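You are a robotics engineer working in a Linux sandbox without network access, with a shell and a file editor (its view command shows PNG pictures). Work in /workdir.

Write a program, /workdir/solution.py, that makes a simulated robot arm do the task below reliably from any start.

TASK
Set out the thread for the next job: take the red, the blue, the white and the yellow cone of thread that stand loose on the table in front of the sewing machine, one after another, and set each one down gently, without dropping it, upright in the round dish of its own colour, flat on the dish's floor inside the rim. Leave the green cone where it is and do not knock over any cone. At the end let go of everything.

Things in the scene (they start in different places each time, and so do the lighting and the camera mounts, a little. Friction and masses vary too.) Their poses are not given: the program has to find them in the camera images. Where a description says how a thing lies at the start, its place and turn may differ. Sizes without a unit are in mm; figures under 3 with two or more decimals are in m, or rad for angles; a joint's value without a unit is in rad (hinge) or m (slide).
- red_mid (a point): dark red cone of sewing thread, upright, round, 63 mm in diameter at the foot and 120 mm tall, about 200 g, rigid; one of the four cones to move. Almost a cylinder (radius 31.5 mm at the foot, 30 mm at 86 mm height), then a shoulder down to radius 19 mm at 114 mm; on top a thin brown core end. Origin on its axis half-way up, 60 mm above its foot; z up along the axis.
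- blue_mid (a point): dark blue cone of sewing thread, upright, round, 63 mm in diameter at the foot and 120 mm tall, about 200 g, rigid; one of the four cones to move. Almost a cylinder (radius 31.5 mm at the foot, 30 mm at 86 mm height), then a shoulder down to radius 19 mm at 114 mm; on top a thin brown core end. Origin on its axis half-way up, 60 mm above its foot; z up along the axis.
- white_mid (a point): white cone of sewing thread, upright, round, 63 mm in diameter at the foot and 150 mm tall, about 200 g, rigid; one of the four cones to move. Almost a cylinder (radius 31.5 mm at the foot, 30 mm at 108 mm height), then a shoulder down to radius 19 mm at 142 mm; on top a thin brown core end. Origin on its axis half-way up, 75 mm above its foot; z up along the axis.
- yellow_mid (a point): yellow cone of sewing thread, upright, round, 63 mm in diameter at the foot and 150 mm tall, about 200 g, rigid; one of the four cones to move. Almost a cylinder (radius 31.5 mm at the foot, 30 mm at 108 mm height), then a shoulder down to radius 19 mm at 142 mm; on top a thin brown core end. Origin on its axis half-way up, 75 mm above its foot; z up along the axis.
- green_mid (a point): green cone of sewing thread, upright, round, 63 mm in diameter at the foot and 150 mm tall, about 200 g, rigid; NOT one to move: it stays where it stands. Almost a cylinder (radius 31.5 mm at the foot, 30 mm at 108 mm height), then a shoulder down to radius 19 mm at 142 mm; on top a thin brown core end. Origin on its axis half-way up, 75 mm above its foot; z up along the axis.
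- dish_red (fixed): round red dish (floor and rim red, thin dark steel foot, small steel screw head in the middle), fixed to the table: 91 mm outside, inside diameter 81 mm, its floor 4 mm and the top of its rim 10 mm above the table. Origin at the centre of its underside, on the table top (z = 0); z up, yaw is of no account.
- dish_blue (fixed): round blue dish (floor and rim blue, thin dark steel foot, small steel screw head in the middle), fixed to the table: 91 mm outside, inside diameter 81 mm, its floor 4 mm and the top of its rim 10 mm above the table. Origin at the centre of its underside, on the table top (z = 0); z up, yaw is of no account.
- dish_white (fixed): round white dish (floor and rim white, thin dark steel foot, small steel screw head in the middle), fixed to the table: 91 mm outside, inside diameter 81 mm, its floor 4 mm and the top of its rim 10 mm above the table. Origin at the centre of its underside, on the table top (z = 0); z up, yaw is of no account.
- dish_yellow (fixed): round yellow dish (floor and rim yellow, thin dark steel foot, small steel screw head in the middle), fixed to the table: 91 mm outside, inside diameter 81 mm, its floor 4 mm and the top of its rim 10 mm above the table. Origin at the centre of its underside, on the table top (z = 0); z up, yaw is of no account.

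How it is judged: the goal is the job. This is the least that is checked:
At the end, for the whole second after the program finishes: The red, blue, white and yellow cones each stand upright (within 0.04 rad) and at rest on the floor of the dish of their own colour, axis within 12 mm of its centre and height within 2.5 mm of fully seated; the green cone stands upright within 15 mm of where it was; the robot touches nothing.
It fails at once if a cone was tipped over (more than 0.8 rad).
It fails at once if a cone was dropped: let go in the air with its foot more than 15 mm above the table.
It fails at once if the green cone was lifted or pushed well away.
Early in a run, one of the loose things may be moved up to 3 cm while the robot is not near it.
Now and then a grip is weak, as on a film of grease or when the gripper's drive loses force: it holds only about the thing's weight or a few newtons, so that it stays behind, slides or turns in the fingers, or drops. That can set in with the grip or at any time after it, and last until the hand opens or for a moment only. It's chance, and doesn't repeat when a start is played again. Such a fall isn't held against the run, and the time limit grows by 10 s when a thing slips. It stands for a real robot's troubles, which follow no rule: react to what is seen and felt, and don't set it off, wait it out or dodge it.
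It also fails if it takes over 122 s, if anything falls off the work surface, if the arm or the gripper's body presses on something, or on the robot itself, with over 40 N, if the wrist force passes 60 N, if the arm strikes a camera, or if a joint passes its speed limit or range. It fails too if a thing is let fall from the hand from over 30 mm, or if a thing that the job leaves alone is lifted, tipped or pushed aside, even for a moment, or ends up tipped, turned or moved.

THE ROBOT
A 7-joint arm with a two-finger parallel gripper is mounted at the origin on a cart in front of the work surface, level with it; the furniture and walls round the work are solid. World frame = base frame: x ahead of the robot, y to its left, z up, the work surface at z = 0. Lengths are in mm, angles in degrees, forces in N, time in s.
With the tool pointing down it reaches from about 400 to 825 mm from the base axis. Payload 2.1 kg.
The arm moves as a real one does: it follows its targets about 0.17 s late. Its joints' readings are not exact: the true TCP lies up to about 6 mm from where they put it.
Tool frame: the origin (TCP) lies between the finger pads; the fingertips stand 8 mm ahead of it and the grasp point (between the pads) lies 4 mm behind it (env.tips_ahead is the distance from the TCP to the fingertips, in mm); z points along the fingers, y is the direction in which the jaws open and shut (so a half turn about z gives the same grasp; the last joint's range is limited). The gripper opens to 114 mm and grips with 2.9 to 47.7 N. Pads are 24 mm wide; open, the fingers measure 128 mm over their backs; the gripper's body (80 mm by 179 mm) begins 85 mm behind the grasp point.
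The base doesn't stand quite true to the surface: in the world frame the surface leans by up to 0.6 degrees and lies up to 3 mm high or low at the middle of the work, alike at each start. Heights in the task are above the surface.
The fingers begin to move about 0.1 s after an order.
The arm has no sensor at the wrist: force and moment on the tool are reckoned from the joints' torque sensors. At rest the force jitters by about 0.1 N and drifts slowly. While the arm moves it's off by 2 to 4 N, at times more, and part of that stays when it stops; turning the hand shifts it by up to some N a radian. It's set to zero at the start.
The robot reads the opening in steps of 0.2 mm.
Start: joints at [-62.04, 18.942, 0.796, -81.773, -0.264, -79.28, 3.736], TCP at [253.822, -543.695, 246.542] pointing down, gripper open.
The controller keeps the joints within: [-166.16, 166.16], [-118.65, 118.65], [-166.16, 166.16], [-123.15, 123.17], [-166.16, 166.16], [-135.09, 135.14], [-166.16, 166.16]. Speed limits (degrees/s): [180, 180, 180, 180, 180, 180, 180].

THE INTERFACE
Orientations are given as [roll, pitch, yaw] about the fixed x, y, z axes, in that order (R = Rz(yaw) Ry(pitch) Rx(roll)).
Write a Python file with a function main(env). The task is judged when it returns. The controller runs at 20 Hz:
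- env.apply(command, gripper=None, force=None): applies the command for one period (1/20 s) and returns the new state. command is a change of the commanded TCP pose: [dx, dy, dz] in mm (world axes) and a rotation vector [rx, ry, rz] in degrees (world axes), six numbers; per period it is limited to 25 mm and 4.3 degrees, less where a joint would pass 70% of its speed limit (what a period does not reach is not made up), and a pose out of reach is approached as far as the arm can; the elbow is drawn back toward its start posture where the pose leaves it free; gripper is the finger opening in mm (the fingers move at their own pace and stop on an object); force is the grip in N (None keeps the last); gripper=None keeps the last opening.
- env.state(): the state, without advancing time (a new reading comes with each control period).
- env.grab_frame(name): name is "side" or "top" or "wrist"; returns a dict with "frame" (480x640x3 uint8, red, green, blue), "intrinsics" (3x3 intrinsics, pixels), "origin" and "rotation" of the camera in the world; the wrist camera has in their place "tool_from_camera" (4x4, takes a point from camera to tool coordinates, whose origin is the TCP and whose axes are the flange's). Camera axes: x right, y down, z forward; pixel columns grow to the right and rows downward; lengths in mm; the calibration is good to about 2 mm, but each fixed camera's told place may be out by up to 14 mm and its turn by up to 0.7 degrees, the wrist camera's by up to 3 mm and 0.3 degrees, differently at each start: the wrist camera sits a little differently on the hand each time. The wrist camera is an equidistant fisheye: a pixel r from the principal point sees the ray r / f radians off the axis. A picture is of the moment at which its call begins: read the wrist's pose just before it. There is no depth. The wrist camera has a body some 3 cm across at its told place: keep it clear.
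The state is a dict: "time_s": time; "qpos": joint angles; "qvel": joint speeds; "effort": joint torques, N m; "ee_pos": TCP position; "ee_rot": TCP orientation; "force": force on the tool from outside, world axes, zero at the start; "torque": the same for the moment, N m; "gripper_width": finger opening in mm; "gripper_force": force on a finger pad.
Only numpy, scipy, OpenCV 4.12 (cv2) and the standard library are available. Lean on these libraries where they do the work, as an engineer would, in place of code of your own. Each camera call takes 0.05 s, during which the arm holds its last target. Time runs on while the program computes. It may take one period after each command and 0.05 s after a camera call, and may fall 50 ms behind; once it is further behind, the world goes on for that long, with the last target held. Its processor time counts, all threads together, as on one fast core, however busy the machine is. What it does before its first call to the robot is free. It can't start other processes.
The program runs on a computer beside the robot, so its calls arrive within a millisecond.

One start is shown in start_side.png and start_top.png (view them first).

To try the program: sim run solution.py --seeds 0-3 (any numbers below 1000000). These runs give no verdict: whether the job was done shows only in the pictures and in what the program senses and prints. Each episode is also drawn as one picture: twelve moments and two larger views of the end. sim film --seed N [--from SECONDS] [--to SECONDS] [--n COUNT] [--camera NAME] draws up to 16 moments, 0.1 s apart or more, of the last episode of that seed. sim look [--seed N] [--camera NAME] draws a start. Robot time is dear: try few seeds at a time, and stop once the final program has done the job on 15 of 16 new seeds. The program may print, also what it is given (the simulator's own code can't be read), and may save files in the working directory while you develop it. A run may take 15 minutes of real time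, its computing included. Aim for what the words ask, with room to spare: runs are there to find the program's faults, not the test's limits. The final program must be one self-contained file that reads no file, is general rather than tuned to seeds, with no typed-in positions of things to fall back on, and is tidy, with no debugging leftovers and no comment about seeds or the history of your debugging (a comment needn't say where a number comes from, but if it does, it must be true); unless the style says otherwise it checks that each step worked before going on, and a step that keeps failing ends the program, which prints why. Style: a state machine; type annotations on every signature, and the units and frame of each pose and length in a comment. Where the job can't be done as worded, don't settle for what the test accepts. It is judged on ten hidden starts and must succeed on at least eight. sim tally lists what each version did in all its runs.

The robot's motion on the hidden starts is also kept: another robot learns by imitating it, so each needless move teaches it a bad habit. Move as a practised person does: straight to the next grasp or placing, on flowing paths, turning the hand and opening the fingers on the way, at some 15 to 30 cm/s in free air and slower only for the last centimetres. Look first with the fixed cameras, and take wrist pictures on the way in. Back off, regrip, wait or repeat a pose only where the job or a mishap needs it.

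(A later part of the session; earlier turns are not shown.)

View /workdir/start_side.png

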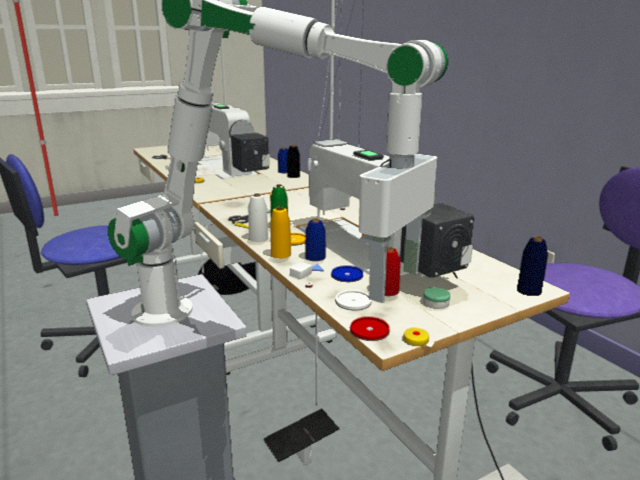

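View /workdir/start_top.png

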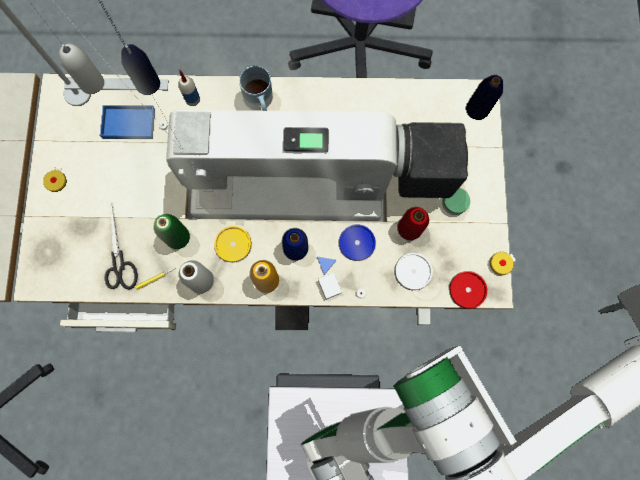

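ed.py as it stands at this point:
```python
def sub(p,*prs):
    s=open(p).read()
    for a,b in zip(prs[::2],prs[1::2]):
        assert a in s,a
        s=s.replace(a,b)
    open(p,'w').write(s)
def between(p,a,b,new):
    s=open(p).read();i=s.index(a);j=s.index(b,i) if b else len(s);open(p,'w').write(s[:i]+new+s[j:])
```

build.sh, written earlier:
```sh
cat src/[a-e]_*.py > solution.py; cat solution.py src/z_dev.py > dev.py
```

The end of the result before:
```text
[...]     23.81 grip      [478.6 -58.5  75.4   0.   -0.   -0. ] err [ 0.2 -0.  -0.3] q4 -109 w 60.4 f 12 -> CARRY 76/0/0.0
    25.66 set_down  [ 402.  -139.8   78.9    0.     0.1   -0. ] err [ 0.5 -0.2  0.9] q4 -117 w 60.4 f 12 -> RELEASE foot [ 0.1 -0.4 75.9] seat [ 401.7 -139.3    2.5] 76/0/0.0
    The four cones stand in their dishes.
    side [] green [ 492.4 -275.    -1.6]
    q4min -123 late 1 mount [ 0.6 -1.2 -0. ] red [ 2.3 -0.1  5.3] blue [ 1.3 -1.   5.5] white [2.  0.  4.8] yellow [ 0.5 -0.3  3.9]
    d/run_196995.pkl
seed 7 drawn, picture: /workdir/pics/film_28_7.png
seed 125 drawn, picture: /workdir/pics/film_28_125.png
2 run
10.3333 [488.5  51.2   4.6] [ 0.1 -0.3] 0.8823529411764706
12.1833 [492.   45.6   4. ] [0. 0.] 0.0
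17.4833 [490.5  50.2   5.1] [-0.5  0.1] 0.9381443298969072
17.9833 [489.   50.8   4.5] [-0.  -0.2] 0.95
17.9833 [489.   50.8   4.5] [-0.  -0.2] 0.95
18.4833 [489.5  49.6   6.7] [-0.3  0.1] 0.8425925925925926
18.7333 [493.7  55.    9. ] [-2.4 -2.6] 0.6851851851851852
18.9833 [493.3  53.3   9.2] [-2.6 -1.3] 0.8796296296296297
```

```bash
cd /workdir; python3 - <<'E'
exec(open('solution.py').read())
import pickle
np.set_printoptions(precision=1,suppress=True)
L,F=pickle.load(open('d/run_196995.pkl','rb'))
for c,g,s in L:
    if s['qpos'][3]<-122.1:
        t,r=tool_frame(s);p=np.r_[t,hand_angles(r)];print(s['time_s'],p,round(s['qpos'][3],2),elbow_gap(p[None]))
E
awk 'length>100{print FILENAME":"FNR": "$0}' src/[a-e]*; wc -l solution.py; cat src/a_head.py src/c_scene.py
```

```bash
cd /workdir; cat src/e_job.py; sed -n '/^class Arm/,$p' src/d_motion.py
```

```text
4.3083 [399.7 194.4  79.8 -12.1   3.   -0. ] -122.24 [21.8]
4.3583 [399.7 194.2  74.2 -12.1   3.   -0. ] -122.38 [19.7]
4.4083 [399.6 193.8  69.8 -12.2   3.   -0.1] -122.46 [18.1]
4.4583 [399.7 193.2  66.5 -12.2   3.   -0.1] -122.5 [16.8]
4.5583 [400.1 192.   62.7 -12.4   3.   -0.1] -122.5 [15.3]
4.6083 [400.4 191.7  61.6 -12.4   3.1  -0.1] -122.5 [14.9]
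4.6583 [400.3 191.3  60.6 -12.3   3.1  -0.1] -122.5 [14.6]
4.7083 [399.7 191.5  59.7 -12.3   3.   -0.1] -122.5 [14.2]
4.7583 [399.1 191.8  59.  -12.2   2.9  -0.2] -122.5 [13.9]
4.8083 [398.8 192.1  58.5 -12.1   2.9  -0.2] -122.46 [13.8]
4.8583 [399.4 193.2  58.5 -12.    3.   -0.1] -122.39 [13.9]
4.9083 [399.4 193.6  58.5 -12.    3.   -0.1] -122.3 [14.2]
4.9583 [399.2 193.7  58.5 -12.1   2.9  -0.1] -122.22 [14.4]
src/c_scene.py:175:         if fine.score < 0.5 or view.search(cone, fine.pos, fine.rot, grid(1, 1), clear).score < 0.62:
src/d_motion.py:7:     return Rotation.from_euler("xyz", poses[..., [5, 4, 3]] * [1, -1, 1] + [180, 0, 0], degrees=True)
src/e_job.py:332:             if just_seen and height < DISH_HEIGHT + 4.0 and flat_distance(self.foot(), self.seat) > 12:
1260 solution.py
"""Set the red, blue, white and yellow cones of thread in the dishes of their colours.

The top camera finds the cones and dishes; wrist pictures taken on the way refine their places
and watch the cone in the fingers.  The job itself is the state machine in class Job.

Units are mm, degrees, N and s.  Frames: "world" is the robot's base frame; "tool" has its origin
at the TCP, z along the fingers, y along the jaws' travel and x toward the wrist camera; a thing's
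"own" frame has its origin at the centre of its foot and z up its axis.
A hand pose is [x, y, z, yaw, lean, roll]: the TCP (mm, world), the heading of the tool's x axis,
the tilt that draws the wrist back from that heading, and the tilt about that axis (degrees).
"""
from dataclasses import dataclass, field
from enum import Enum, auto
from typing import Any, Optional

import cv2
import numpy as np
from scipy.optimize import least_squares, linear_sum_assignment
from scipy.spatial.distance import cdist
from scipy.spatial.transform import Rotation

Array = np.ndarray
UP = np.array([0.0, 0.0, 1.0])

# The things (mm, own frame).
TO_MOVE = ("red", "blue", "white", "yellow")
CONE_HEIGHT = {"red": 120.0, "blue": 120.0, "yellow": 150.0, "green": 150.0, "white": 150.0}
CONE_RADIUS, SHOULDER_RADIUS, TOP_RADIUS, CORE_RADIUS = 31.5, 30.0, 19.0, 13.0
SHOULDER_AT, TOP_AT = 0.72, 0.95  # shares of the cone's height
DISH_RADIUS, DISH_INNER_RADIUS, SCREW_RADIUS = 45.5, 40.5, 5.5
DISH_FLOOR, DISH_HEIGHT = 4.0, 10.0
DISH_PLAY = DISH_INNER_RADIUS - CONE_RADIUS
HUES = {"red": 358.0, "yellow": 45.0, "green": 122.0, "blue": 234.0}  # degrees

# The workstation's furniture (mm, world): the free strip of table lies between these.
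TABLE_EDGE_X = 335.0
MACHINE_X = 580.0  # the sewing machine's front, knobs included
MACHINE_PARTS = ((-145.0, 385.0, 300.0), (-290.0, -145.0, 220.0))  # body, motor: y range and top
STRIP_HALF_LENGTH = 600.0
MACHINE_BED_X = 545.0  # where the recess for the machine's bed begins

# The hand (mm, tool) and the arm.
TIPS_AHEAD = 8.0
PAD_HALF_WIDTH, PAD_Z = 11.0, (-50.0, 6.0)
FINGER_HALF_WIDTH, FINGER_THICKNESS = 13.0, 14.0
BODY_HALF_X, BODY_HALF_Y, BODY_Z = 40.0, 89.5, -89.0
CAMERA_AT, CAMERA_RADIUS = np.array([80.0, 5.0, -171.0]), 15.0
BODY_EDGE = np.array([8.0, 0.0, -89.0])  # the body hides what lies behind this line along y
WRIST_Z = -337.0  # the wrist joint (mm, tool)
SHOULDER = np.array([0.0, 0.0, 250.0])  # mm, world
FOLDED_REACH = 440.0  # from shoulder to wrist with the elbow at its limit (mm)
START_POSE = np.array([253.822, -543.695, 246.542, -65.0, 0.0, 0.0])  # the arm's, as a hand pose

# Motion.
PERIOD = 0.05  # s
MAX_SHIFT, MAX_TURN = 24.5, 4.2  # per period (mm, degrees)
SPEED, CARRY_SPEED = 245.0, 215.0  # in free air (mm/s)
NEAR_SPEED, LIFT_SPEED, TOUCH_SPEED = 80.0, 100.0, 18.0  # mm/s
TURN_SPEED = 60.0  # degrees/s
GRASP_HEIGHTS = {120.0: (60.0, 74.0), 150.0: (77.0,)}  # TCP above the foot, by cone height (mm)
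YAWS = np.arange(-120.0, 121.0, 6.0)  # degrees
LEANS = np.arange(-6.0, 22.0, 3.0)  # degrees
OPENING, REGRIP_OPENING, SHUT = 102.0, 80.0, 50.0  # of the fingers (mm)
SQUEEZE = 2.0  # how much further the fingers may close once they hold a cone (mm)
GRIP_FORCE, FIRM_GRIP_FORCE, TOUCH_FORCE = 12.0, 28.0, 3.5  # N
TRAVEL_Z = 190.0  # of the empty hand's TCP (mm, world)
CARRY_Z = 34.0  # of a carried cone's foot: over the dishes and the small tools (mm, world)
PASSING_DISTANCE = 84.0  # between the axes of a carried and a standing cone (mm)
HOVER = 6.0  # a cone's foot above its seat when the hand starts to feel for it (mm)
SEATED_WITHIN = 11.5  # of the dish's centre (mm)
MAX_TRIES = 6  # for each cone


class DishFloor:
    """Evidence that something lying beside a dish, such as the chalk, juts onto its floor."""

    INSIDE = np.vstack([circle(r, DISH_FLOOR + 1.0, 120) for r in range(16, 38)])  # mm, own frame
    OUTSIDE = circle(DISH_RADIUS + 6.0, DISH_FLOOR + 1.0, 120)  # mm, own frame

    def __init__(self) -> None:
        self.votes = np.zeros(len(self.INSIDE))  # positive where something else shows

    def observe(self, view: View, pos: Array, clear: Array) -> None:
        """In a picture of the dish at pos (mm, world), seek a tint that runs in past the rim."""
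        def tints(points: Array) -> tuple[Array, Array, Array]:
            pixels = view.project(points + pos)[None]
            rgb, seen = view.sample(view.image, pixels)[0] + 1.0, view.sample(clear, pixels)[0] > 0
            tint = rgb / rgb.sum(1, keepdims=True)
            usual = np.median(tint[seen] if seen.any() else tint, axis=0)
            return tint, seen, seen & (np.linalg.norm(tint - usual, axis=1) > 0.07)

        (inner, seen, odd), (outer, _, odd_outside) = tints(self.INSIDE), tints(self.OUTSIDE)
        alike = cdist(inner, outer[odd_outside]) < 0.045
        near = cdist(self.INSIDE, self.OUTSIDE[odd_outside]) < 36.0
        sharpness = (view.focal / np.linalg.norm(pos - view.origin)) ** 2
        self.votes += sharpness * seen * np.where(odd & (alike & near).any(1), 2.0, -1.0)

    def sidestep(self) -> Array:
        """The shift from the centre at which a cone's foot would miss it (mm, own frame)."""
        covered = self.INSIDE[self.votes > 0.0] * [1.0, 1.0, 0.0]
        if len(covered) < 3:
            return np.zeros(3)
        radii = np.linalg.norm(covered, axis=1)
        tip = covered[radii < radii.min() + 2.5].mean(0)
        return -tip / np.linalg.norm(tip) * max(CONE_RADIUS + 5.0 - radii.min(), 0.0)


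class Scene:
    """What is known of the cones and dishes, kept up to date from the pictures."""

    def __init__(self) -> None:
        self.cones = {colour: Thing(colour, height) for colour, height in CONE_HEIGHT.items()}
        self.dishes = {colour: Thing(colour, DISH_HEIGHT) for colour in TO_MOVE}
        self.floors = {colour: DishFloor() for colour in TO_MOVE}
        self.things = [*self.dishes.values(), *self.cones.values()]
        self.top_error = np.zeros(3)  # the top camera's: x, y (mm, world) and turn (mm per m)
        self.table_z = 0.0  # mm, world
        self.vacated: list[Array] = []  # where cones stood before they were lifted (mm, world)
        self.bare = np.empty((0, 3))  # spots with nothing on them (mm, the top camera's world)

    def others(self, thing: Thing) -> list[Thing]:
        return [cone for cone in self.cones.values() if cone is not thing]

    def survey(self, view: View) -> list[Thing]:
        """Find everything in a top picture; return what is missing."""
        scans = {height: scan_strip(view, height) for height in {t.height for t in self.things}}
        places: list[Array] = []
        for sighting in sorted(sum(scans.values(), []), key=lambda s: -s.score):
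            if all(flat_distance(sighting.pos, place) > 55.0 for place in places):
                places.append(sighting.pos)
        # Shapes give the places; colours only decide which thing is at which.
        merit, candidates = np.zeros((len(self.things), len(places))), {}
        for row, thing in enumerate(self.things):
            for sighting in scans[thing.height]:
                hue, saturation = view.colours(thing.coloured(view.origin - sighting.pos),
                                               sighting.pos[None], view.clear)[:, 0]
                purity = 1.0 - saturation if thing.colour == "white" else saturation
                value = sighting.score * (0.3 + colour_match(thing.colour, hue, saturation)
                                          * (0.7 + 0.3 * purity))
                column = flat_distance(np.array(places), sighting.pos).argmin()
                if sighting.score > 0.45 and value > merit[row, column]:
                    merit[row, column], candidates[row, column] = value, sighting.pos
        missing = list(self.things)
        for row, column in zip(*linear_sum_assignment(merit, maximize=True)):
            if merit[row, column] > 0.2:
                thing = self.things[row]
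                thing.pos = thing.overhead = candidates[row, column]
                missing.remove(thing)
                if not thing.is_cone:
                    self.floors[thing.colour].observe(view, thing.pos, view.clear)
        self.bare = bare_spots(view)
        return missing

    def free_spots(self, cone: Thing) -> Array:
        """Places where a cone's foot can stand: bare table and empty dishes (mm, world)."""
        dishes = np.array([dish.pos for dish in self.dishes.values()])
        bare = self.corrected(self.bare, self.top_error) + self.table_z * UP
        bare = bare[flat_distance(bare[:, None], dishes).min(1) > DISH_RADIUS + CONE_RADIUS + 5.0]
        spots = np.vstack([bare, dishes + DISH_FLOOR * UP, *self.vacated])
        others = np.array([other.pos for other in self.others(cone)])
        spots = spots[flat_distance(spots[:, None], others).min(1) > PASSING_DISTANCE]
        return np.vstack([spots, cone.pos])

    @staticmethod
    def corrected(overhead: Array, error: Array) -> Array:
        """A place as the top camera gives it, freed of that camera's error (mm, world)."""
        return overhead + [error[0], error[1], 0.0] + 1e-3 * error[2] * np.cross(UP, overhead)

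    def align(self) -> None:
        """Learn the top camera's error and the table's height from what the wrist camera saw."""
        both = [t for t in self.things if t.cov is not None and t.overhead is not None]
        rest = [t for t in self.things if t.cov is None and t.overhead is not None]
        if not both:
            return
        overhead, near = np.array([t.overhead for t in both]), np.array([t.pos for t in both])
        self.top_error = least_squares(
            lambda e: np.r_[(self.corrected(overhead, e) - near)[:, :2].ravel(), 0.2 * e[2]],
            np.r_[np.median(near - overhead, axis=0)[:2], 0.0], loss="soft_l1", f_scale=2.0,
            max_nfev=5).x
        cones = [t for t in both if t.is_cone]
        if cones:
            self.table_z = np.average([c.pos[2] for c in cones],
                                      weights=[1.0 / c.cov[2, 2] for c in cones])
        for thing in rest:
            thing.pos = self.corrected(thing.overhead, self.top_error)
        for thing in [*rest, *self.dishes.values()]:
            thing.pos = np.r_[thing.pos[:2], self.table_z]

    def recheck(self, view: View, cones: list[Thing]) -> None:
        """Notice in a top picture whether any of the cones has been moved."""
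        for cone in cones:
            expected = self.corrected(cone.pos * [1.0, 1.0, 0.0], -self.top_error)
            sighting = view.search(cone, expected, np.eye(3), grid(42.0, 2.0), view.clear)
            if sighting.score > 0.65 and np.linalg.norm(sighting.pos - expected) > 10.0:
                cone.overhead, cone.cov = sighting.pos, None
                cone.pos = self.corrected(sighting.pos, self.top_error) + self.table_z * UP

    def hiding(self, view: View, thing: Thing) -> list[Array]:
        """The solids of the standing cones that are nearer the camera than a thing (mm, world)."""
        return [cone.solid() for cone in self.others(thing) if cone.standing
                and flat_distance(cone.pos, view.origin)
                < flat_distance(thing.pos, view.origin) + CONE_RADIUS]

    def sight(self, view: View, thing: Thing, held: Optional[Array]) -> bool:
        """Refine a standing thing's place from a wrist picture; tell whether it showed.

        held is the solid of the cone in the fingers, if any (mm, world).
        """
        centre = thing.pos + 0.5 * thing.height * UP
        if np.any(abs(view.project(centre) - view.centre) > view.centre + 20.0):
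            return False
        distance = np.linalg.norm(centre - view.origin)
        clear = view.without(self.hiding(view, thing) + ([] if held is None else [held]))
        rough = view.search(thing, thing.pos, thing.rot, grid(6.0, 1.5), clear)
        elsewhere = False
        if thing.cov is None or (thing.is_cone and rough.score < 0.7):
            wide = view.search(thing, thing.pos, thing.rot, grid(45.0, 2.5), clear)
            elsewhere = wide.score > 0.66 and (thing.cov is None or wide.score > rough.score + 0.2)
            rough = wide if elsewhere else rough
        if rough.score < (0.66 if thing.cov is None else 0.5):
            return False
        fine = view.fit(thing, rough.pos, thing.rot, clear)
        # A part of an outline can match in the wrong place, so it is no proof of a move.
        if fine.score < 0.4 or fine.visible < (0.7 if elsewhere else 0.55):
            return False
        ray = (centre - view.origin) / distance
        noise = (distance / 260.0 / fine.visible) ** 4 * (np.eye(3) + 6.0 * np.outer(ray, ray))
        if thing.cov is None or elsewhere:
            thing.cov = np.diag([900.0, 900.0, 16.0 * thing.is_cone])
        elif thing.is_cone and fine.visible > 0.7 and distance < 350.0:
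            surprise = max(np.linalg.norm(np.cross(fine.pos - thing.pos, ray)) - 2.0, 0.0)
            thing.cov = thing.cov + np.diag([surprise, surprise, 0.0]) ** 2
        cov = thing.cov + np.diag([0.1, 0.1, 0.2 * thing.is_cone])
        gain = cov @ np.linalg.inv(cov + noise)
        thing.pos, thing.cov = thing.pos + gain @ (fine.pos - thing.pos), cov - gain @ cov
        if not thing.is_cone and ray[2] < -0.8:
            self.floors[thing.colour].observe(view, fine.pos, clear)
        return True

    def inspect(self, view: View, cone: Thing, guesses: list[Sighting]) -> bool:
        """Find how a cone stands, perhaps askew on something, near one of the guesses."""
        clear = view.without(self.hiding(view, cone))
        rough = max((view.search(cone, guess.pos, guess.rot, grid(12.0, 1.5), clear)
                     for guess in guesses), key=lambda sighting: sighting.score)
        fine = view.fit(cone, rough.pos, rough.rot, clear, tilt_play=2.5)
        if fine.score < 0.5 or view.search(cone, fine.pos, fine.rot, grid(1, 1), clear).score < 0.62:
            return False
        cone.pos, cone.cov, cone.overhead = fine.pos, np.diag([1.0, 1.0, 4.0]), None
        tilt = Rotation.from_rotvec(np.cross(UP, fine.rot[:, 2]))
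        cone.rot = tilt.as_matrix() if np.degrees(tilt.magnitude()) > 3.2 else np.eye(3)
        return True

    def hunt(self, view: View, cone: Thing) -> bool:
        """Search a wrist picture widely for a standing cone."""
        clear = view.without([other.solid() for other in self.others(cone)])
        places = sorted((view.search(cone, np.r_[cone.pos[:2], self.table_z] + tile, np.eye(3),
                                     grid(30.0, 3.0), clear) for tile in grid(120.0, 60.0)),
                        key=lambda sighting: -sighting.score)
        tilts = Rotation.from_rotvec(grid(15.0, 5.0), degrees=True).as_matrix()
        return self.inspect(view, cone, [
            Sighting(place.pos + DISH_FLOOR * UP + 0.7 * cone.height * (UP - rot[:, 2]), rot, 0.0)
            for place in places[:2] for rot in tilts])
```

```text


# ---------------------------------------------------------------------------------- the job

class JobFailed(Exception):
    """A step cannot be made to work."""


class Hold:
    """How a cone sits in the fingers, as the wrist camera sees it."""

    def __init__(self, cone: Thing, state: dict) -> None:
        tcp, rot = tool_frame(state)
        self.cone = cone
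        self.foot = (cone.pos - tcp) @ rot  # mm, tool
        self.rot = rot.T @ cone.rot  # tool from own frame
        self.width = state["gripper_width"]  # at the grip (mm)
        # Fingers that closed further would squeeze a sliding cone out by its shoulder.
        self.stop = self.width - SQUEEZE  # mm
        self.first: Optional[tuple[float, Array]] = None  # depth and level when first seen
        self.in_sight = True  # whether the last picture showed it in the fingers
        self.has_slipped = False

    @property
    def depth(self) -> float:
        """The TCP's height above the foot (mm, own frame)."""
        return float(-self.foot @ self.rot[:, 2])

    @property
    def level(self) -> Array:
        """The hand's lean and roll at which the cone is upright (degrees)."""
        return hand_angles(self.rot.T)[1:]

    def watch(self, view: View, state: dict) -> Array:
        """Follow the cone in a wrist picture and return its solid (mm, world)."""
        tcp, rot = tool_frame(state)
        pos, turn = tcp + rot @ self.foot, rot @ self.rot
        slides = np.stack(np.meshgrid(np.arange(-3.0, 3.1, 1.5), [-1.5, 0.0, 1.5],
                                      np.arange(-36.0, 21.0, 1.5)), -1).reshape(-1, 3)
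        rough = view.search(self.cone, pos, turn, slides @ [rot[:, 0], rot[:, 1], turn[:, 2]],
                            view.clear)
        fine = view.fit(self.cone, rough.pos, turn, view.clear, tilt_play=2.5)
        self.in_sight = rough.score > 0.5 and fine.score > 0.4
        if self.in_sight:
            self.foot, self.rot = (fine.pos - tcp) @ rot, rot.T @ fine.rot
            self.first = self.first or (self.depth, self.level)
        return (self.cone.hull() @ self.rot.T + self.foot) @ rot.T + tcp

    def narrowing(self, state: dict) -> float:
        """How far the fingers have closed since the grip (mm): the cone tapers upward."""
        return self.width - state["gripper_width"]

    def slack(self, state: dict) -> bool:
        return state["gripper_force"] < 0.4 * GRIP_FORCE

    def lost(self, state: dict) -> bool:
        return state["gripper_width"] < self.stop + 0.3 or (not self.in_sight and self.slack(state))

    def shifted(self, before: tuple[float, Array], limit: float) -> bool:
        """Whether the cone has slid (mm) or turned (degrees) from an earlier depth and level."""
        return bool(max(abs(self.depth - before[0]), *abs(self.level - before[1])) > limit)

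    def slipping(self, state: dict) -> bool:
        return ((self.first is not None and self.shifted(self.first, 4.0)) or self.slack(state)
                or (self.narrowing(state) > 0.5 and not self.has_slipped) or self.lost(state))


class Step(Enum):
    SURVEY = auto()
    CHOOSE = auto()
    REACH = auto()
    GRIP = auto()
    CARRY = auto()
    STEADY = auto()
    RESCUE = auto()
    SET_DOWN = auto()
    RELEASE = auto()
    FIND = auto()
    WITHDRAW = auto()
    DONE = auto()


class Job:
    """The state machine: each step's method does it, checks it and returns the next step."""

    def __init__(self, env: Any) -> None:
        self.env, self.scene, self.arm = env, Scene(), Arm(env)
        self.mount_error = np.zeros(3)  # of the wrist camera (mm, tool)
        self.cone = self.scene.cones[TO_MOVE[0]]  # the one being worked on
        self.hold: Optional[Hold] = None
        self.seat = np.zeros(3)  # where the held cone's foot is to go (mm, world)
        self.tries = dict.fromkeys(TO_MOVE, 0)
        self.trouble = "it did not end up in its dish"
        self.pictured_at = -np.inf  # s

    def run(self) -> None:
        steps = {Step.SURVEY: self.survey, Step.CHOOSE: self.choose, Step.REACH: self.reach,
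                 Step.GRIP: self.grip, Step.CARRY: self.carry, Step.STEADY: self.steady,
                 Step.RESCUE: self.rescue, Step.SET_DOWN: self.set_down,
                 Step.RELEASE: self.release, Step.FIND: self.find, Step.WITHDRAW: self.withdraw}
        step = Step.SURVEY
        while step is not Step.DONE:
            step = steps[step]()

    def report(self, trouble: str) -> None:
        self.trouble = trouble
        print(f"{self.arm.time:.1f} s, {self.cone.name}: {trouble}")

    def count_try(self) -> None:
        self.tries[self.cone.colour] += 1
        if self.tries[self.cone.colour] > MAX_TRIES:
            raise JobFailed(f"{MAX_TRIES} tries at the {self.cone.name}; last, {self.trouble}")

    def wrist_picture(self) -> tuple[View, dict]:
        state = self.env.state()
        self.pictured_at = state["time_s"]
        return wrist_view(self.env.grab_frame("wrist"), state, self.mount_error), state

    def look(self, interval: float = 0.0) -> bool:
        """Update everything from a wrist picture, unless the last is under interval (s) old."""
        if interval and self.arm.time - self.pictured_at < interval - 0.5 * PERIOD:
            return False
        view, state = self.wrist_picture()
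        solid = self.hold.watch(view, state) if self.hold else None
        for thing in self.scene.things:
            if thing.standing and self.scene.sight(view, thing, solid):
                thing.seen_at = self.pictured_at
        self.scene.align()
        return True

    def seated(self, cone: Thing) -> bool:
        dish = self.scene.dishes[cone.colour]
        return bool(flat_distance(cone.pos, dish.pos) < SEATED_WITHIN and cone.upright)

    def dish_seat(self, off_centre: float = 0.5 * DISH_PLAY) -> Array:
        """Where the cone's foot goes in its dish (mm, world), at most off_centre (mm) aside."""
        shift = self.scene.floors[self.cone.colour].sidestep()
        shift *= off_centre / max(np.linalg.norm(shift), off_centre)
        return self.scene.dishes[self.cone.colour].pos + DISH_FLOOR * UP + shift

    def cone_places(self) -> Array:
        """Of all the cones (mm, world)."""
        return np.array([cone.pos for cone in self.scene.cones.values()])

    def foot(self) -> Array:
        """The held cone's foot (mm, world)."""
        tcp, rot = tool_frame(self.arm.state)
        return tcp + rot @ self.hold.foot

    def hover_pose(self, angles: Array) -> Array:
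        """The hand pose of that yaw, lean and roll that has the held cone just above its seat."""
        pose = np.r_[self.seat + HOVER * UP, angles]
        pose[:3] -= attitude(pose).apply(self.hold.foot)
        return pose

    def levelled(self, angles: Array) -> Array:
        """Yaw, lean and roll (degrees), corrected if they would leave the held cone askew."""
        askew = np.linalg.norm(self.hold.level - angles[1:]) > 2.5
        return np.r_[angles[0], self.hold.level.clip(-25.0, 25.0)] if askew else angles

    def head_for_seat(self, lift: bool) -> None:
        """Lay the held cone's path to its seat; without lift, a short way is taken directly."""
        arm, others = self.arm, self.scene.others(self.cone)
        goal = self.hover_pose(self.levelled(arm.lead[3:]))
        if not lift and flat_distance(arm.lead, goal) < 12.0:
            arm.path = goal[None]
            return
        _, cost = stances(goal[:3] - HOVER * UP, goal[4:5], np.eye(3), others)
        yaw = YAWS[(cost[0] + 0.35 * abs(YAWS - arm.lead[3])).argmin()]
        goal = self.hover_pose(np.r_[yaw, goal[4:]])
        arm.path = carry_path(arm.lead, goal, self.hold.foot, others)

    def head_for_cone(self) -> None:
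        """Lay the empty hand's path to its grasp of the cone."""
        arm = self.arm
        goal = choose_grasp(self.cone, self.dish_seat(), arm.lead[3], self.scene.others(self.cone))
        if flat_distance(arm.lead, goal) > 12.0:
            arm.path = reach_path(arm.lead, goal, list(self.scene.cones.values()))
        else:
            arm.path = goal[None]

    def rise(self, z: float) -> None:
        """Lift the empty hand straight up to z (mm, world), looking on the way."""
        arm = self.arm
        arm.path = np.r_[arm.lead[:2], max(z, arm.lead[2]), arm.lead[3:]][None]
        while arm.moving:
            arm.step()
            self.look(0.3)

    def survey(self) -> Step:
        """Find the cones and dishes with the top camera, and check the wrist camera's mount."""
        for _ in range(3):
            missing = self.scene.survey(fixed_view(self.env.grab_frame("top")))
            if not missing:
                state = self.env.state()
                self.mount_error = find_mount_error(self.env.grab_frame("wrist"), state)
                return Step.CHOOSE
        raise JobFailed("cannot find the " + ", the ".join(thing.name for thing in missing))

    def choose(self) -> Step:
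        """Take on the first cone that is not in its dish."""
        for colour in TO_MOVE:
            if not self.seated(self.scene.cones[colour]):
                self.cone = self.scene.cones[colour]
                self.count_try()
                return Step.REACH
        return Step.WITHDRAW

    def reach(self) -> Step:
        """Bring the open fingers round the cone, watching it all the way in."""
        arm, cone = self.arm, self.cone
        arm.opening = OPENING if flat_distance(arm.lead, cone.pos) > 6.0 else REGRIP_OPENING
        self.head_for_cone()
        planned_for, aimed_at = self.cone_places(), cone.pos
        while arm.moving:
            arm.step()
            if not len(arm.path):
                continue
            near = flat_distance(arm.pose, cone.pos) < 150.0
            if not self.look(0.2 if near else 0.4):
                continue
            if flat_distance(self.cone_places(), planned_for).max() > 6.0:
                descending = flat_distance(arm.lead, aimed_at) < 20.0
                if descending and flat_distance(aimed_at, cone.pos) > 6.0:
                    arm.halt()
                self.head_for_cone()
                planned_for = self.cone_places()
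            else:
                arm.retarget(arm.path[-1] + np.r_[cone.pos - aimed_at, np.zeros(3)])
            aimed_at = cone.pos
            if flat_distance(arm.pose, cone.pos) < 70.0 and arm.time - cone.seen_at > 0.45:
                self.report("it does not show where it should be")
                return Step.FIND
        return Step.GRIP

    def grip(self) -> Step:
        """Close the fingers, and meanwhile see from above whether another cone was moved."""
        arm, cone = self.arm, self.cone
        arm.opening = SHUT
        arm.step()
        self.scene.recheck(fixed_view(self.env.grab_frame("top")),
                           [c for c in self.scene.others(cone) if c.overhead is not None])
        for _ in range(24):
            width = arm.state["gripper_width"]
            arm.step()
            firm = arm.state["gripper_force"] > 0.8 * GRIP_FORCE
            if firm and width - arm.state["gripper_width"] < 0.3:
                break
        arm.resync()
        if not firm or abs(arm.state["gripper_width"] - 2.0 * SHOULDER_RADIUS) > 5.0:
            self.report("the fingers have no firm hold of it")
            return Step.RELEASE
        self.hold = Hold(cone, arm.state)
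        arm.opening = self.hold.stop
        cone.standing, cone.overhead = False, None
        if cone.upright:
            self.scene.vacated.append(cone.pos)
        self.look()
        return Step.CARRY

    def carry(self) -> Step:
        """Lift the cone and take it to just above its dish's floor, minding the grip."""
        arm, hold = self.arm, self.hold
        self.seat = self.dish_seat()
        lifted_z = self.scene.table_z + hold.depth + 25.0  # of the TCP (mm, world)
        self.head_for_seat(lift=arm.lead[2] < lifted_z and not arm.moving)
        planned_for, narrowing = self.cone_places(), 0.1
        while len(arm.path):
            arm.step(LIFT_SPEED if arm.lead[2] < lifted_z else CARRY_SPEED)
            suspect = hold.narrowing(arm.state) > narrowing
            if len(arm.path) and self.look(0.1 if suspect else 0.25):
                narrowing = max(narrowing, hold.narrowing(arm.state) + 0.1)
                self.seat = self.dish_seat()
                goal = self.hover_pose(arm.path[-1, 3:])
                if max(flat_distance(self.cone_places(), planned_for).max(),
                       flat_distance(goal, arm.path[-1])) > 6.0:
                    self.head_for_seat(lift=False)
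                    planned_for = self.cone_places()
                else:
                    arm.retarget(goal)
            if hold.slipping(arm.state):
                self.report("it slips in the fingers")
                return Step.STEADY
        return Step.SET_DOWN

    def steady(self) -> Step:
        """Answer a slip, and go on if the grip has caught again; otherwise rescue the cone."""
        arm, hold = self.arm, self.hold
        airborne_z = self.scene.table_z + DISH_HEIGHT + 4.0  # of the foot (mm, world)
        if self.foot()[2] < CARRY_Z + 25.0:
            arm.brake()  # The cone may land between the fingers, which must not drag it over.
        first_slip, hold.has_slipped = not hold.has_slipped, True
        if first_slip and self.foot()[2] > airborne_z:
            hold.stop -= 0.5 * SQUEEZE
            arm.opening, arm.force = hold.stop, FIRM_GRIP_FORCE
        for _ in range(2):
            before = hold.depth, hold.level
            arm.step(CARRY_SPEED)
            self.look()
            if (not first_slip or not hold.in_sight or self.foot()[2] < airborne_z
                    or hold.depth > SHOULDER_AT * self.cone.height - 2.0):
                break
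            if not hold.shifted(before, 1.0) and not hold.slack(arm.state):
                hold.first = hold.depth, hold.level
                return Step.CARRY
        return Step.RESCUE

    def rescue(self) -> Step:
        """Take a slipping cone down to the nearest place where it can stand."""
        arm, hold = self.arm, self.hold
        spots = self.scene.free_spots(self.cone)
        poses = np.column_stack([spots + hold.depth * UP, np.tile(arm.lead[3:], (len(spots), 1))])
        gap = np.min([machine_gap(poses), elbow_gap(poses),
                      cone_gap(poses, self.scene.others(self.cone)) - 5.0], axis=0)
        cost = flat_distance(spots, arm.lead) + 20.0 * np.maximum(-gap, 0.0)
        own_dish = flat_distance(spots, self.dish_seat()) < DISH_PLAY
        spots[own_dish] = self.dish_seat()
        cost[own_dish] -= 40.0
        cost[flat_distance(spots, self.cone.pos) < 1.0] -= 20.0
        self.seat = spots[cost.argmin()]
        self.head_for_seat(lift=False)
        just_seen = True
        while len(arm.path):
            if hold.lost(arm.state):
                self.report("it has left the fingers")
                arm.brake()
                return Step.RELEASE
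            height = self.foot()[2] - self.scene.table_z
            if just_seen and height < 3.0:
                arm.brake()
                return Step.RELEASE
            if just_seen and height < DISH_HEIGHT + 4.0 and flat_distance(self.foot(), self.seat) > 12:
                arm.brake()
                return Step.SET_DOWN
            arm.step()
            just_seen = bool(len(arm.path)) and self.look(0.15)
            if just_seen:
                arm.retarget(self.hover_pose(self.levelled(arm.path[-1, 3:])))
        return Step.SET_DOWN

    def set_down(self) -> Step:
        """Lower the cone until something is felt to bear it, and see that this is its seat."""
        arm, hold = self.arm, self.hold
        hover = arm.lead
        # A seat close to the rim is reached sideways, once the foot is below the rim's top.
        aside = np.zeros(3)
        if flat_distance(self.seat, self.dish_seat()) < 1.0:
            aside = self.dish_seat(DISH_PLAY + 0.5) - self.seat
        moves = np.array([-2.0 * UP, aside - 2.7 * UP, aside - (HOVER + 12.0) * UP])
        arm.path = hover + np.pad(moves, ((0, 0), (0, 3)))
        forces: list[float] = []  # upward (N)
        while arm.moving:
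            arm.step(TOUCH_SPEED)
            if hold.lost(arm.state):
                self.report("it has left the fingers")
                arm.brake()
                return Step.RELEASE
            forces.append(arm.state["force"][2])
            slow = arm.pose[2] < hover[2] + 6.0  # the force reading is rough at speed
            threshold = TOUCH_FORCE if slow else 3.0 * TOUCH_FORCE
            if len(forces) > 3 and forces[-1] - np.percentile(forces[:-1], 35) > threshold:
                break
        arm.halt(np.r_[arm.command[:2], arm.pose[2] - 1.0, arm.command[3:]])
        arm.step()
        self.look()
        height = self.foot()[2] - self.seat[2]
        if height > 4.5 and hold.in_sight and not hold.has_slipped:
            self.report(f"its foot stopped {height:.0f} mm above its seat")
            self.count_try()
            return Step.CARRY
        return Step.RELEASE

    def release(self) -> Step:
        """Open the fingers and see how the cone stands."""
        arm, cone = self.arm, self.cone
        if self.hold:
            foot = self.foot()
            cone.pos = np.r_[foot[:2], min(foot[2], self.scene.table_z + DISH_FLOOR + 2.0)]
            cone.rot = tool_frame(arm.state)[1] @ self.hold.rot
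            cone.standing, self.hold = True, None
        arm.opening, arm.force = OPENING, GRIP_FORCE
        for _ in range(60):
            arm.step()
            if arm.state["gripper_width"] > 2.0 * CONE_RADIUS + 4.0:
                break
        else:
            raise JobFailed("the fingers do not open")
        if not self.scene.inspect(self.wrist_picture()[0], cone, [Sighting(cone.pos, cone.rot, 0)]):
            return Step.FIND
        cone.seen_at = self.pictured_at
        return Step.CHOOSE if cone.upright else Step.FIND

    def find(self) -> Step:
        """Look for a cone, from higher up if need be, until two pictures show it at rest."""
        arm, cone = self.arm, self.cone
        arm.brake()
        for z in (arm.lead[2], TRAVEL_Z, TRAVEL_Z + 100.0):
            self.rise(z)
            last = None
            for _ in range(4):
                if not self.scene.hunt(self.wrist_picture()[0], cone):
                    break
                if last is not None and abs(cone.solid() - last).max() < 3.0:
                    cone.seen_at = self.env.state()["time_s"]
                    return Step.CHOOSE
                last = cone.solid()
        raise JobFailed(f"the {cone.name} is nowhere to be seen standing; it may have fallen over")

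    def withdraw(self) -> Step:
        """Lift the hand clear, and go back to work if a cone turns out not to be seated."""
        self.rise(TRAVEL_Z)
        done = all(self.seated(self.scene.cones[colour]) for colour in TO_MOVE)
        if not done:
            return Step.CHOOSE
        for colour, floor in self.scene.floors.items():
            if np.linalg.norm(floor.sidestep()) > DISH_PLAY + 3.0:
                print(f"Something juts so far into the {colour} dish that the cone may rest on it.")
        return Step.DONE


def main(env: Any) -> None:
    cv2.setNumThreads(1)
    try:
        Job(env).run()
    except JobFailed as reason:
        print(f"Stopped: {reason}")
    else:
        print("The four cones stand in their dishes.")
class Arm:
    """Leads the hand along paths of hand poses, with the corners and the starts smoothed."""

    BLEND = np.convolve(np.ones(6), np.ones(2)) / 12.0  # weights of the lead's last places

    def __init__(self, env: Any) -> None:
        self.env = env
        self.state = env.state()
        self.opening: Optional[float] = None  # of the fingers (mm)
        self.force = GRIP_FORCE  # N
        self.path = np.empty((0, 6))  # hand poses still to pass
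        self.command = START_POSE  # the commanded hand pose
        self.trail = np.tile(self.command, (len(self.BLEND), 1))  # the lead's last hand poses

    @property
    def time(self) -> float:
        return self.state["time_s"]

    @property
    def pose(self) -> Array:
        """The measured hand pose."""
        tcp, rot = tool_frame(self.state)
        return np.r_[tcp, hand_angles(rot)]

    @property
    def lead(self) -> Array:
        """The hand pose on the path that the commanded pose is following."""
        return self.trail[-1]

    @property
    def moving(self) -> bool:
        return bool(len(self.path)) or not np.allclose(self.command, self.lead, atol=0.3)

    def advance(self, speed: float) -> None:
        """Move the lead along the path by one period's worth (speed in mm/s)."""
        lead, left = self.lead, PERIOD
        while len(self.path) and left > 0.0:
            to_go = np.linalg.norm(self.path[-1, :3] - lead[:3])
            step = self.path[0] - lead
            needed = max(np.linalg.norm(step[:3]) / min(speed, NEAR_SPEED + 2.2 * to_go),
                         np.linalg.norm(step[3:]) / TURN_SPEED, 1e-9)
            lead = lead + step * min(1.0, left / needed)
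            if needed <= left:
                self.path = self.path[1:]
            left -= needed
        self.trail = np.vstack([self.trail[1:], lead])

    def step(self, speed: float = SPEED) -> None:
        """One control period; it makes up for a period that went on a picture."""
        for _ in range(2 if self.env.state()["time_s"] > self.time + 0.5 * PERIOD else 1):
            self.advance(speed)
        change = self.BLEND @ self.trail - self.command
        command = self.command + change / max(1.0, np.linalg.norm(change[:3]) / MAX_SHIFT,
                                              np.linalg.norm(change[3:]) / MAX_TURN)
        turn = (attitude(command) * attitude(self.command).inv()).as_rotvec(degrees=True)
        self.state = self.env.apply(np.r_[command[:3] - self.command[:3], turn],
                                    gripper=self.opening, force=self.force)
        self.command = command

    def retarget(self, goal: Array) -> None:
        """Bend the rest of the path so that it ends at the hand pose goal."""
        if not len(self.path):
            return
        span = flat_distance(self.lead, self.path[-1]) + 1.0
        share = np.clip(1.0 - flat_distance(self.path, self.path[-1]) / span, 0.0, 1.0)
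        self.path = self.path + share[:, None] * (goal - self.path[-1])

    def halt(self, pose: Optional[Array] = None) -> None:
        """Drop the path and stop at once, at the commanded hand pose unless one is given."""
        self.path = self.path[:0]
        self.trail[:] = self.command if pose is None else pose

    def brake(self) -> None:
        """Stop short, by taking back most of what the lagging arm has not yet done."""
        self.halt(self.pose + 0.3 * (self.command - self.pose))

    def resync(self) -> None:
        """At rest, allow for any part of the commands that the controller could not follow."""
        error = self.pose - self.command
        if np.linalg.norm(error[:3]) > 3.0 or np.linalg.norm(error[3:]) > 1.0:
            self.command = self.pose
            self.halt()
```

```bash
cd /workdir; python3 - <<'E'
from ed import *
sub('src/a_head.py','FOLDED_REACH = 440.0  # from shoulder to wrist with the elbow at its limit','FOLDED_REACH = 444.0  # from shoulder to wrist with the elbow near its limit')
sub('src/c_scene.py','        if fine.score < 0.5 or view.search(cone, fine.pos, fine.rot, grid(1, 1), clear).score < 0.62:','        check = view.search(cone, fine.pos, fine.rot, grid(1.0, 1.0), clear)\n        if fine.score < 0.5 or check.score < 0.62:')
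sub('src/d_motion.py','    return Rotation.from_euler("xyz", poses[..., [5, 4, 3]] * [1, -1, 1] + [180, 0, 0], degrees=True)','    roll_pitch_yaw = poses[..., [5, 4, 3]] * [1.0, -1.0, 1.0] + [180.0, 0.0, 0.0]\n    return Rotation.from_euler("xyz", roll_pitch_yaw, degrees=True)')
sub('src/e_job.py','            if just_seen and height < DISH_HEIGHT + 4.0 and flat_distance(self.foot(), self.seat) > 12:\n                arm.brake()','            short_of_seat = flat_distance(self.foot(), self.seat) > 12.0\n            if just_seen and height < AIRBORNE and short_of_seat:\n                arm.brake()  # It may be on a rim already.',
'table_z + DISH_HEIGHT + 4.0','table_z + AIRBORNE',
'''        for _ in range(24):
            width = arm.state["gripper_width"]
            arm.step()
            firm = arm.state["gripper_force"] > 0.8 * GRIP_FORCE
            if firm and width - arm.state["gripper_width"] < 0.3:
                break
''','''        widths = [arm.state["gripper_width"]]  # mm
        for _ in range(30):
            arm.step()
            widths.append(arm.state["gripper_width"])
            firm = arm.state["gripper_force"] > 0.8 * GRIP_FORCE
            stalled = len(widths) > 6 and np.ptp(widths[-5:]) < 0.3
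            if stalled or (firm and np.ptp(widths[-2:]) < 0.3):
                break
''','        if height > 4.5 and hold.in_sight and not hold.has_slipped:\n','''        # A cone that has slipped onto a rim is better gripped afresh than lifted again.
        if hold.in_sight and height > (8.0 if hold.has_slipped else 4.5):
''','''        for colour, floor in self.scene.floors.items():
''','''        for colour, floor in self.scene.floors.items():
            offset = flat_distance(self.scene.cones[colour].pos, self.scene.dishes[colour].pos)
            print(f"The {colour} cone stands in its dish, {offset:.1f} mm from the centre.")
''','''    else:
        print("The four cones stand in their dishes.")
''','','"""Of all the cones (mm, world)."""','"""The places of all the cones (mm, world)."""',
'height = self.foot()[2] - self.seat[2]','height = self.foot()[2] - self.seat[2]  # mm','height = self.foot()[2] - self.scene.table_z','height = self.foot()[2] - self.scene.table_z  # mm','aside = np.zeros(3)','aside = np.zeros(3)  # mm, world')
E
sh build.sh; cat > sp.py <<'E'
import pickle,sys,cv2,numpy as np
L,F=pickle.load(open(sys.argv[1],'rb'));T=np.array([s['time_s'] for _,_,s in L]);P=np.array([s['ee_pos'] for _,_,s in L]);v=np.linalg.norm(np.diff(P,axis=0),axis=1)/np.diff(T)
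im=np.full((1100,1600,3),255,np.uint8)
pl=lambda x,y,c:cv2.polylines(im,[np.c_[x,y].astype(np.int32)],False,c,1,cv2.LINE_AA)
for k in(0,150,300):pl([0,1600],[340-k]*2,(200,200,200))
pl(T[1:]*55,340-v,(200,0,0));pl(800-P[:,1]*1.4,760-P[:,2]*1.4,(0,0,200));pl(800-P[:,1]*1.4,1550-P[:,0]*1.4,(0,120,0));cv2.imwrite('m.png',im)
E
python3 sp.py d/run_196995.pkl
```

View /workdir/m.png

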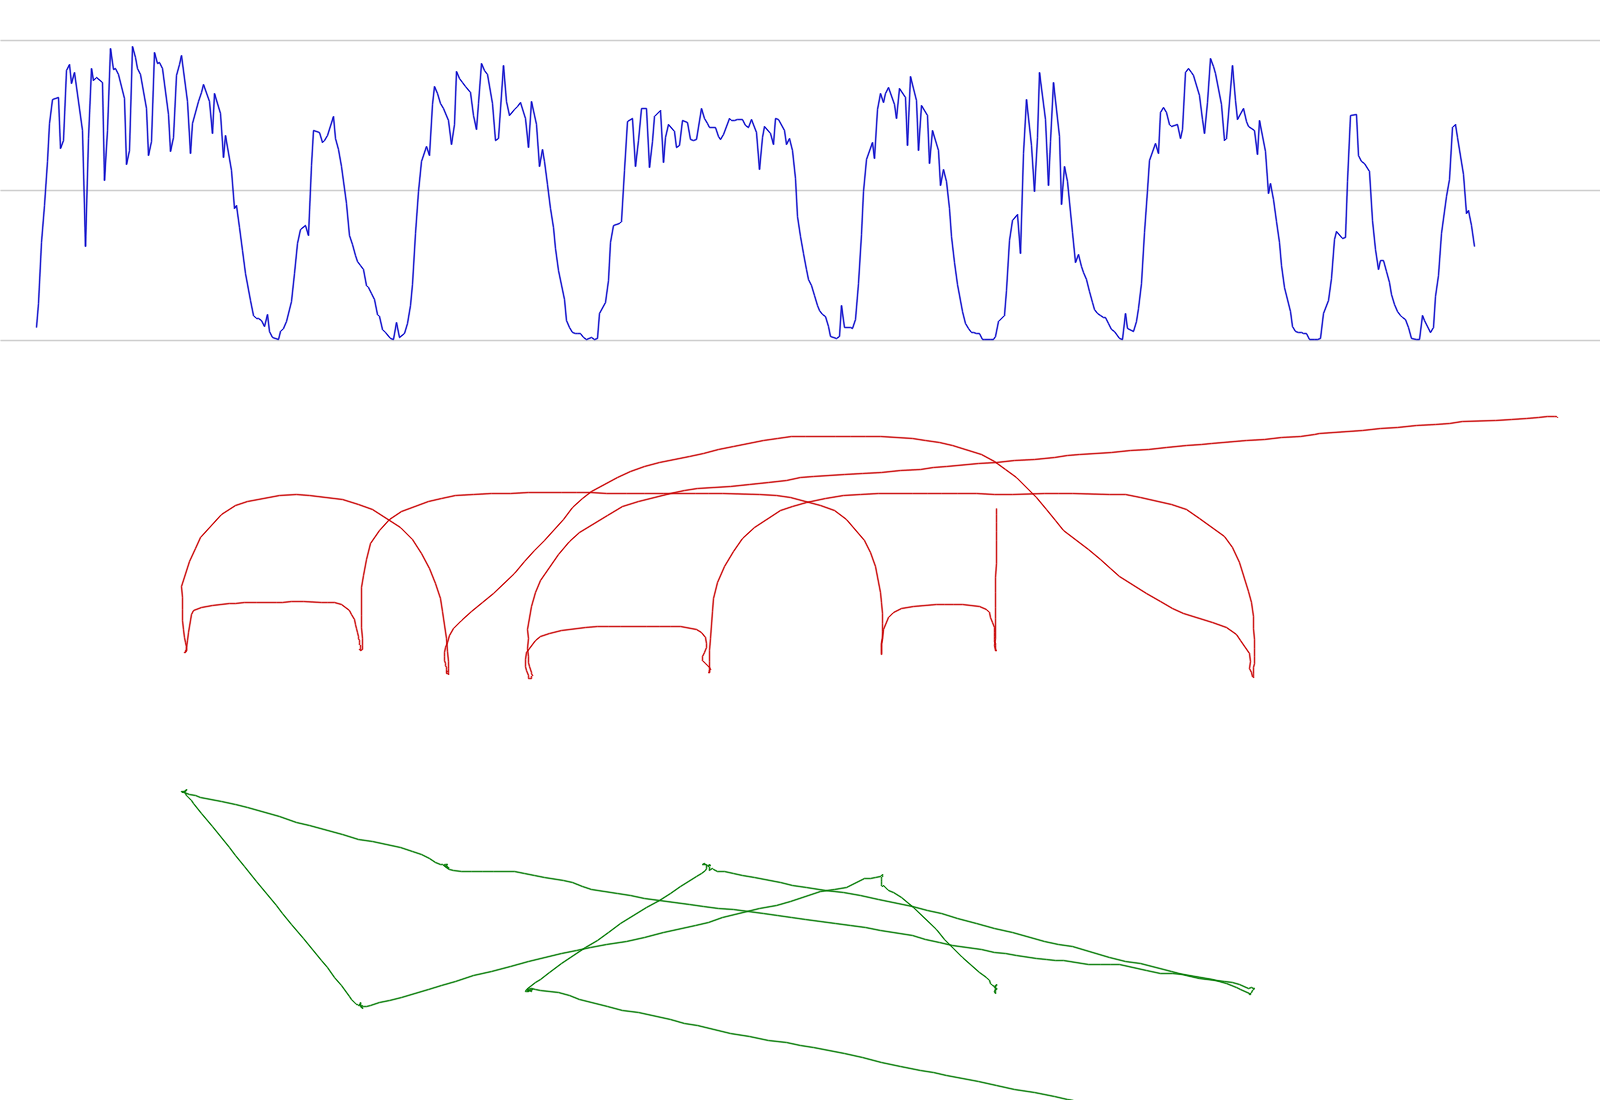

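```bash
cd /workdir; python3 - <<'E'
from ed import *
sub('src/a_head.py','SEATED_WITHIN =','AIRBORNE = DISH_HEIGHT + 4.0  # a foot this far above the table rests on no dish (mm)\nSEATED_WITHIN =')
sub('src/d_motion.py','''    def step(self, speed: float = SPEED) -> None:
        """One control period; it makes up for a period that went on a picture."""
''','''    def step(self, speed: float = SPEED, picture_next: bool = False) -> None:
        """One control period (speed in mm/s).

        A picture holds the target for a period: half of that way is gone before it, half after.
        """
''','''            self.advance(speed)
        change = self.BLEND @ self.trail - self.command
''','''            previous = self.BLEND @ self.trail
            self.advance(speed)
        target = self.BLEND @ self.trail
        change = target + 0.5 * picture_next * (target - previous) - self.command
''')
p='src/e_job.py'
sub(p,'''    def look(self, interval: float = 0.0) -> bool:
        """Update everything from a wrist picture, unless the last is under interval (s) old."""
        if interval and self.arm.time - self.pictured_at < interval - 0.5 * PERIOD:
            return False
''','''    def look(self) -> None:
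        """Update the held cone and the scene from a wrist picture."""
''','''        self.scene.align()
        return True
''','''        self.scene.align()

    def move(self, speed: float, interval: float) -> bool:
        """Go on for a period (speed in mm/s); look every interval (s) and tell whether it did."""
        due = len(self.arm.path) > 0 and self.arm.time - self.pictured_at > interval - 1.5 * PERIOD
        self.arm.step(speed, picture_next=due)
        if due:
            self.look()
        return due
''','            arm.step()\n            self.look(0.3)\n','            self.move(SPEED, 0.3)\n',
'''            arm.step()
            if not len(arm.path):
                continue
            near = flat_distance(arm.pose, cone.pos) < 150.0
            if not self.look(0.2 if near else 0.4):
''','''            near = flat_distance(arm.pose, cone.pos) < 160.0
            if not self.move(SPEED, 0.2 if near else 0.4):
''','''            arm.step(LIFT_SPEED if arm.lead[2] < lifted_z else CARRY_SPEED)
            suspect = hold.narrowing(arm.state) > narrowing
            if len(arm.path) and self.look(0.1 if suspect else 0.25):
''','''            looked = self.move(LIFT_SPEED if arm.lead[2] < lifted_z else CARRY_SPEED, 0.25)
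            if not looked and hold.narrowing(arm.state) > narrowing:
                self.look()
                looked = True
            if looked:
''','''            arm.step()
            just_seen = bool(len(arm.path)) and self.look(0.15)
''','''            just_seen = self.move(SPEED, 0.15)
''','arm.path[-1, 3:]','arm.goal[3:]','arm.path[-1]','arm.goal')
sub('src/d_motion.py','''        if not len(self.path):
            return
''','''        if not len(self.path):
            self.path = self.lead[None]
''','    @property\n    def moving','''    @property
    def goal(self) -> Array:
        """The hand pose at which the present move ends."""
        return self.path[-1] if len(self.path) else self.lead

    @property
    def moving''')
E
sh build.sh; cat > ends.py <<'E'
import cv2,sys,glob,os,numpy as np
I=[cv2.resize(cv2.imread(max(glob.glob(f'pics/film_*_{s}.png'),key=os.path.getmtime))[805:995,690:1110],None,fx=2,fy=2,interpolation=cv2.INTER_CUBIC) for s in sys.argv[1:]]
for i,s in zip(I,sys.argv[1:]): cv2.putText(i,s,(5,30),0,1,(255,0,255),2)
cv2.imwrite('m.png',np.vstack([np.hstack(I[i:i+2]) for i in range(0,len(I),2)]))
E
sim run solution.py --seeds 1000-1003 && python3 ends.py $(seq 1000 1003)
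```

View /workdir/m.png

```text
seed 1000: ran (32.55 s, 0.85 s of it while the program computed)
  peaks (forces smoothed over 0.04 s; joint_speed as a share of its limit): {'wrist_N': 8.77, 'joint_speed': 0.27}
  printed:
    The red cone stands in its dish, 1.5 mm from the centre.
    The blue cone stands in its dish, 0.6 mm from the centre.
    The white cone stands in its dish, 2.2 mm from the centre.
    The yellow cone stands in its dish, 1.5 mm from the centre.
seed 1001: ran (32.24 s, 0.49 s of it while the program computed)
  peaks (forces smoothed over 0.04 s; joint_speed as a share of its limit): {'wrist_N': 10.79, 'joint_speed': 0.33}
  printed:
    3.7 s, red cone: it slips in the fingers
    14.2 s, blue cone: it slips in the fingers
    The red cone stands in its dish, 2.0 mm from the centre.
    The blue cone stands in its dish, 1.9 mm from the centre.
    The white cone stands in its dish, 0.2 mm from the centre.
    The yellow cone stands in its dish, 1.5 mm from the centre.
seed 1002: ran (31.14 s, 0.84 s of it while the program computed)
  peaks (forces smoothed over 0.04 s; joint_speed as a share of its limit): {'wrist_N': 10.57, 'joint_speed': 0.43}
  printed:
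    The red cone stands in its dish, 2.3 mm from the centre.
    The blue cone stands in its dish, 2.1 mm from the centre.
    The white cone stands in its dish, 3.3 mm from the centre.
    The yellow cone stands in its dish, 0.5 mm from the centre.
seed 1003: ran (26.97 s, 0.97 s of it while the program computed)
  peaks (forces smoothed over 0.04 s; joint_speed as a share of its limit): {'wrist_N': 9.56, 'joint_speed': 0.42}
  printed:
    The red cone stands in its dish, 1.0 mm from the centre.
    The blue cone stands in its dish, 1.7 mm from the centre.
    The white cone stands in its dish, 1.1 mm from the centre.
    The yellow cone stands in its dish, 0.2 mm from the centre.
seed 1000 drawn, picture: /workdir/pics/film_32_1000.png
seed 1001 drawn, picture: /workdir/pics/film_32_1001.png
seed 1002 drawn, picture: /workdir/pics/film_32_1002.png
seed 1003 drawn, picture: /workdir/pics/film_32_1003.png
4 run
```

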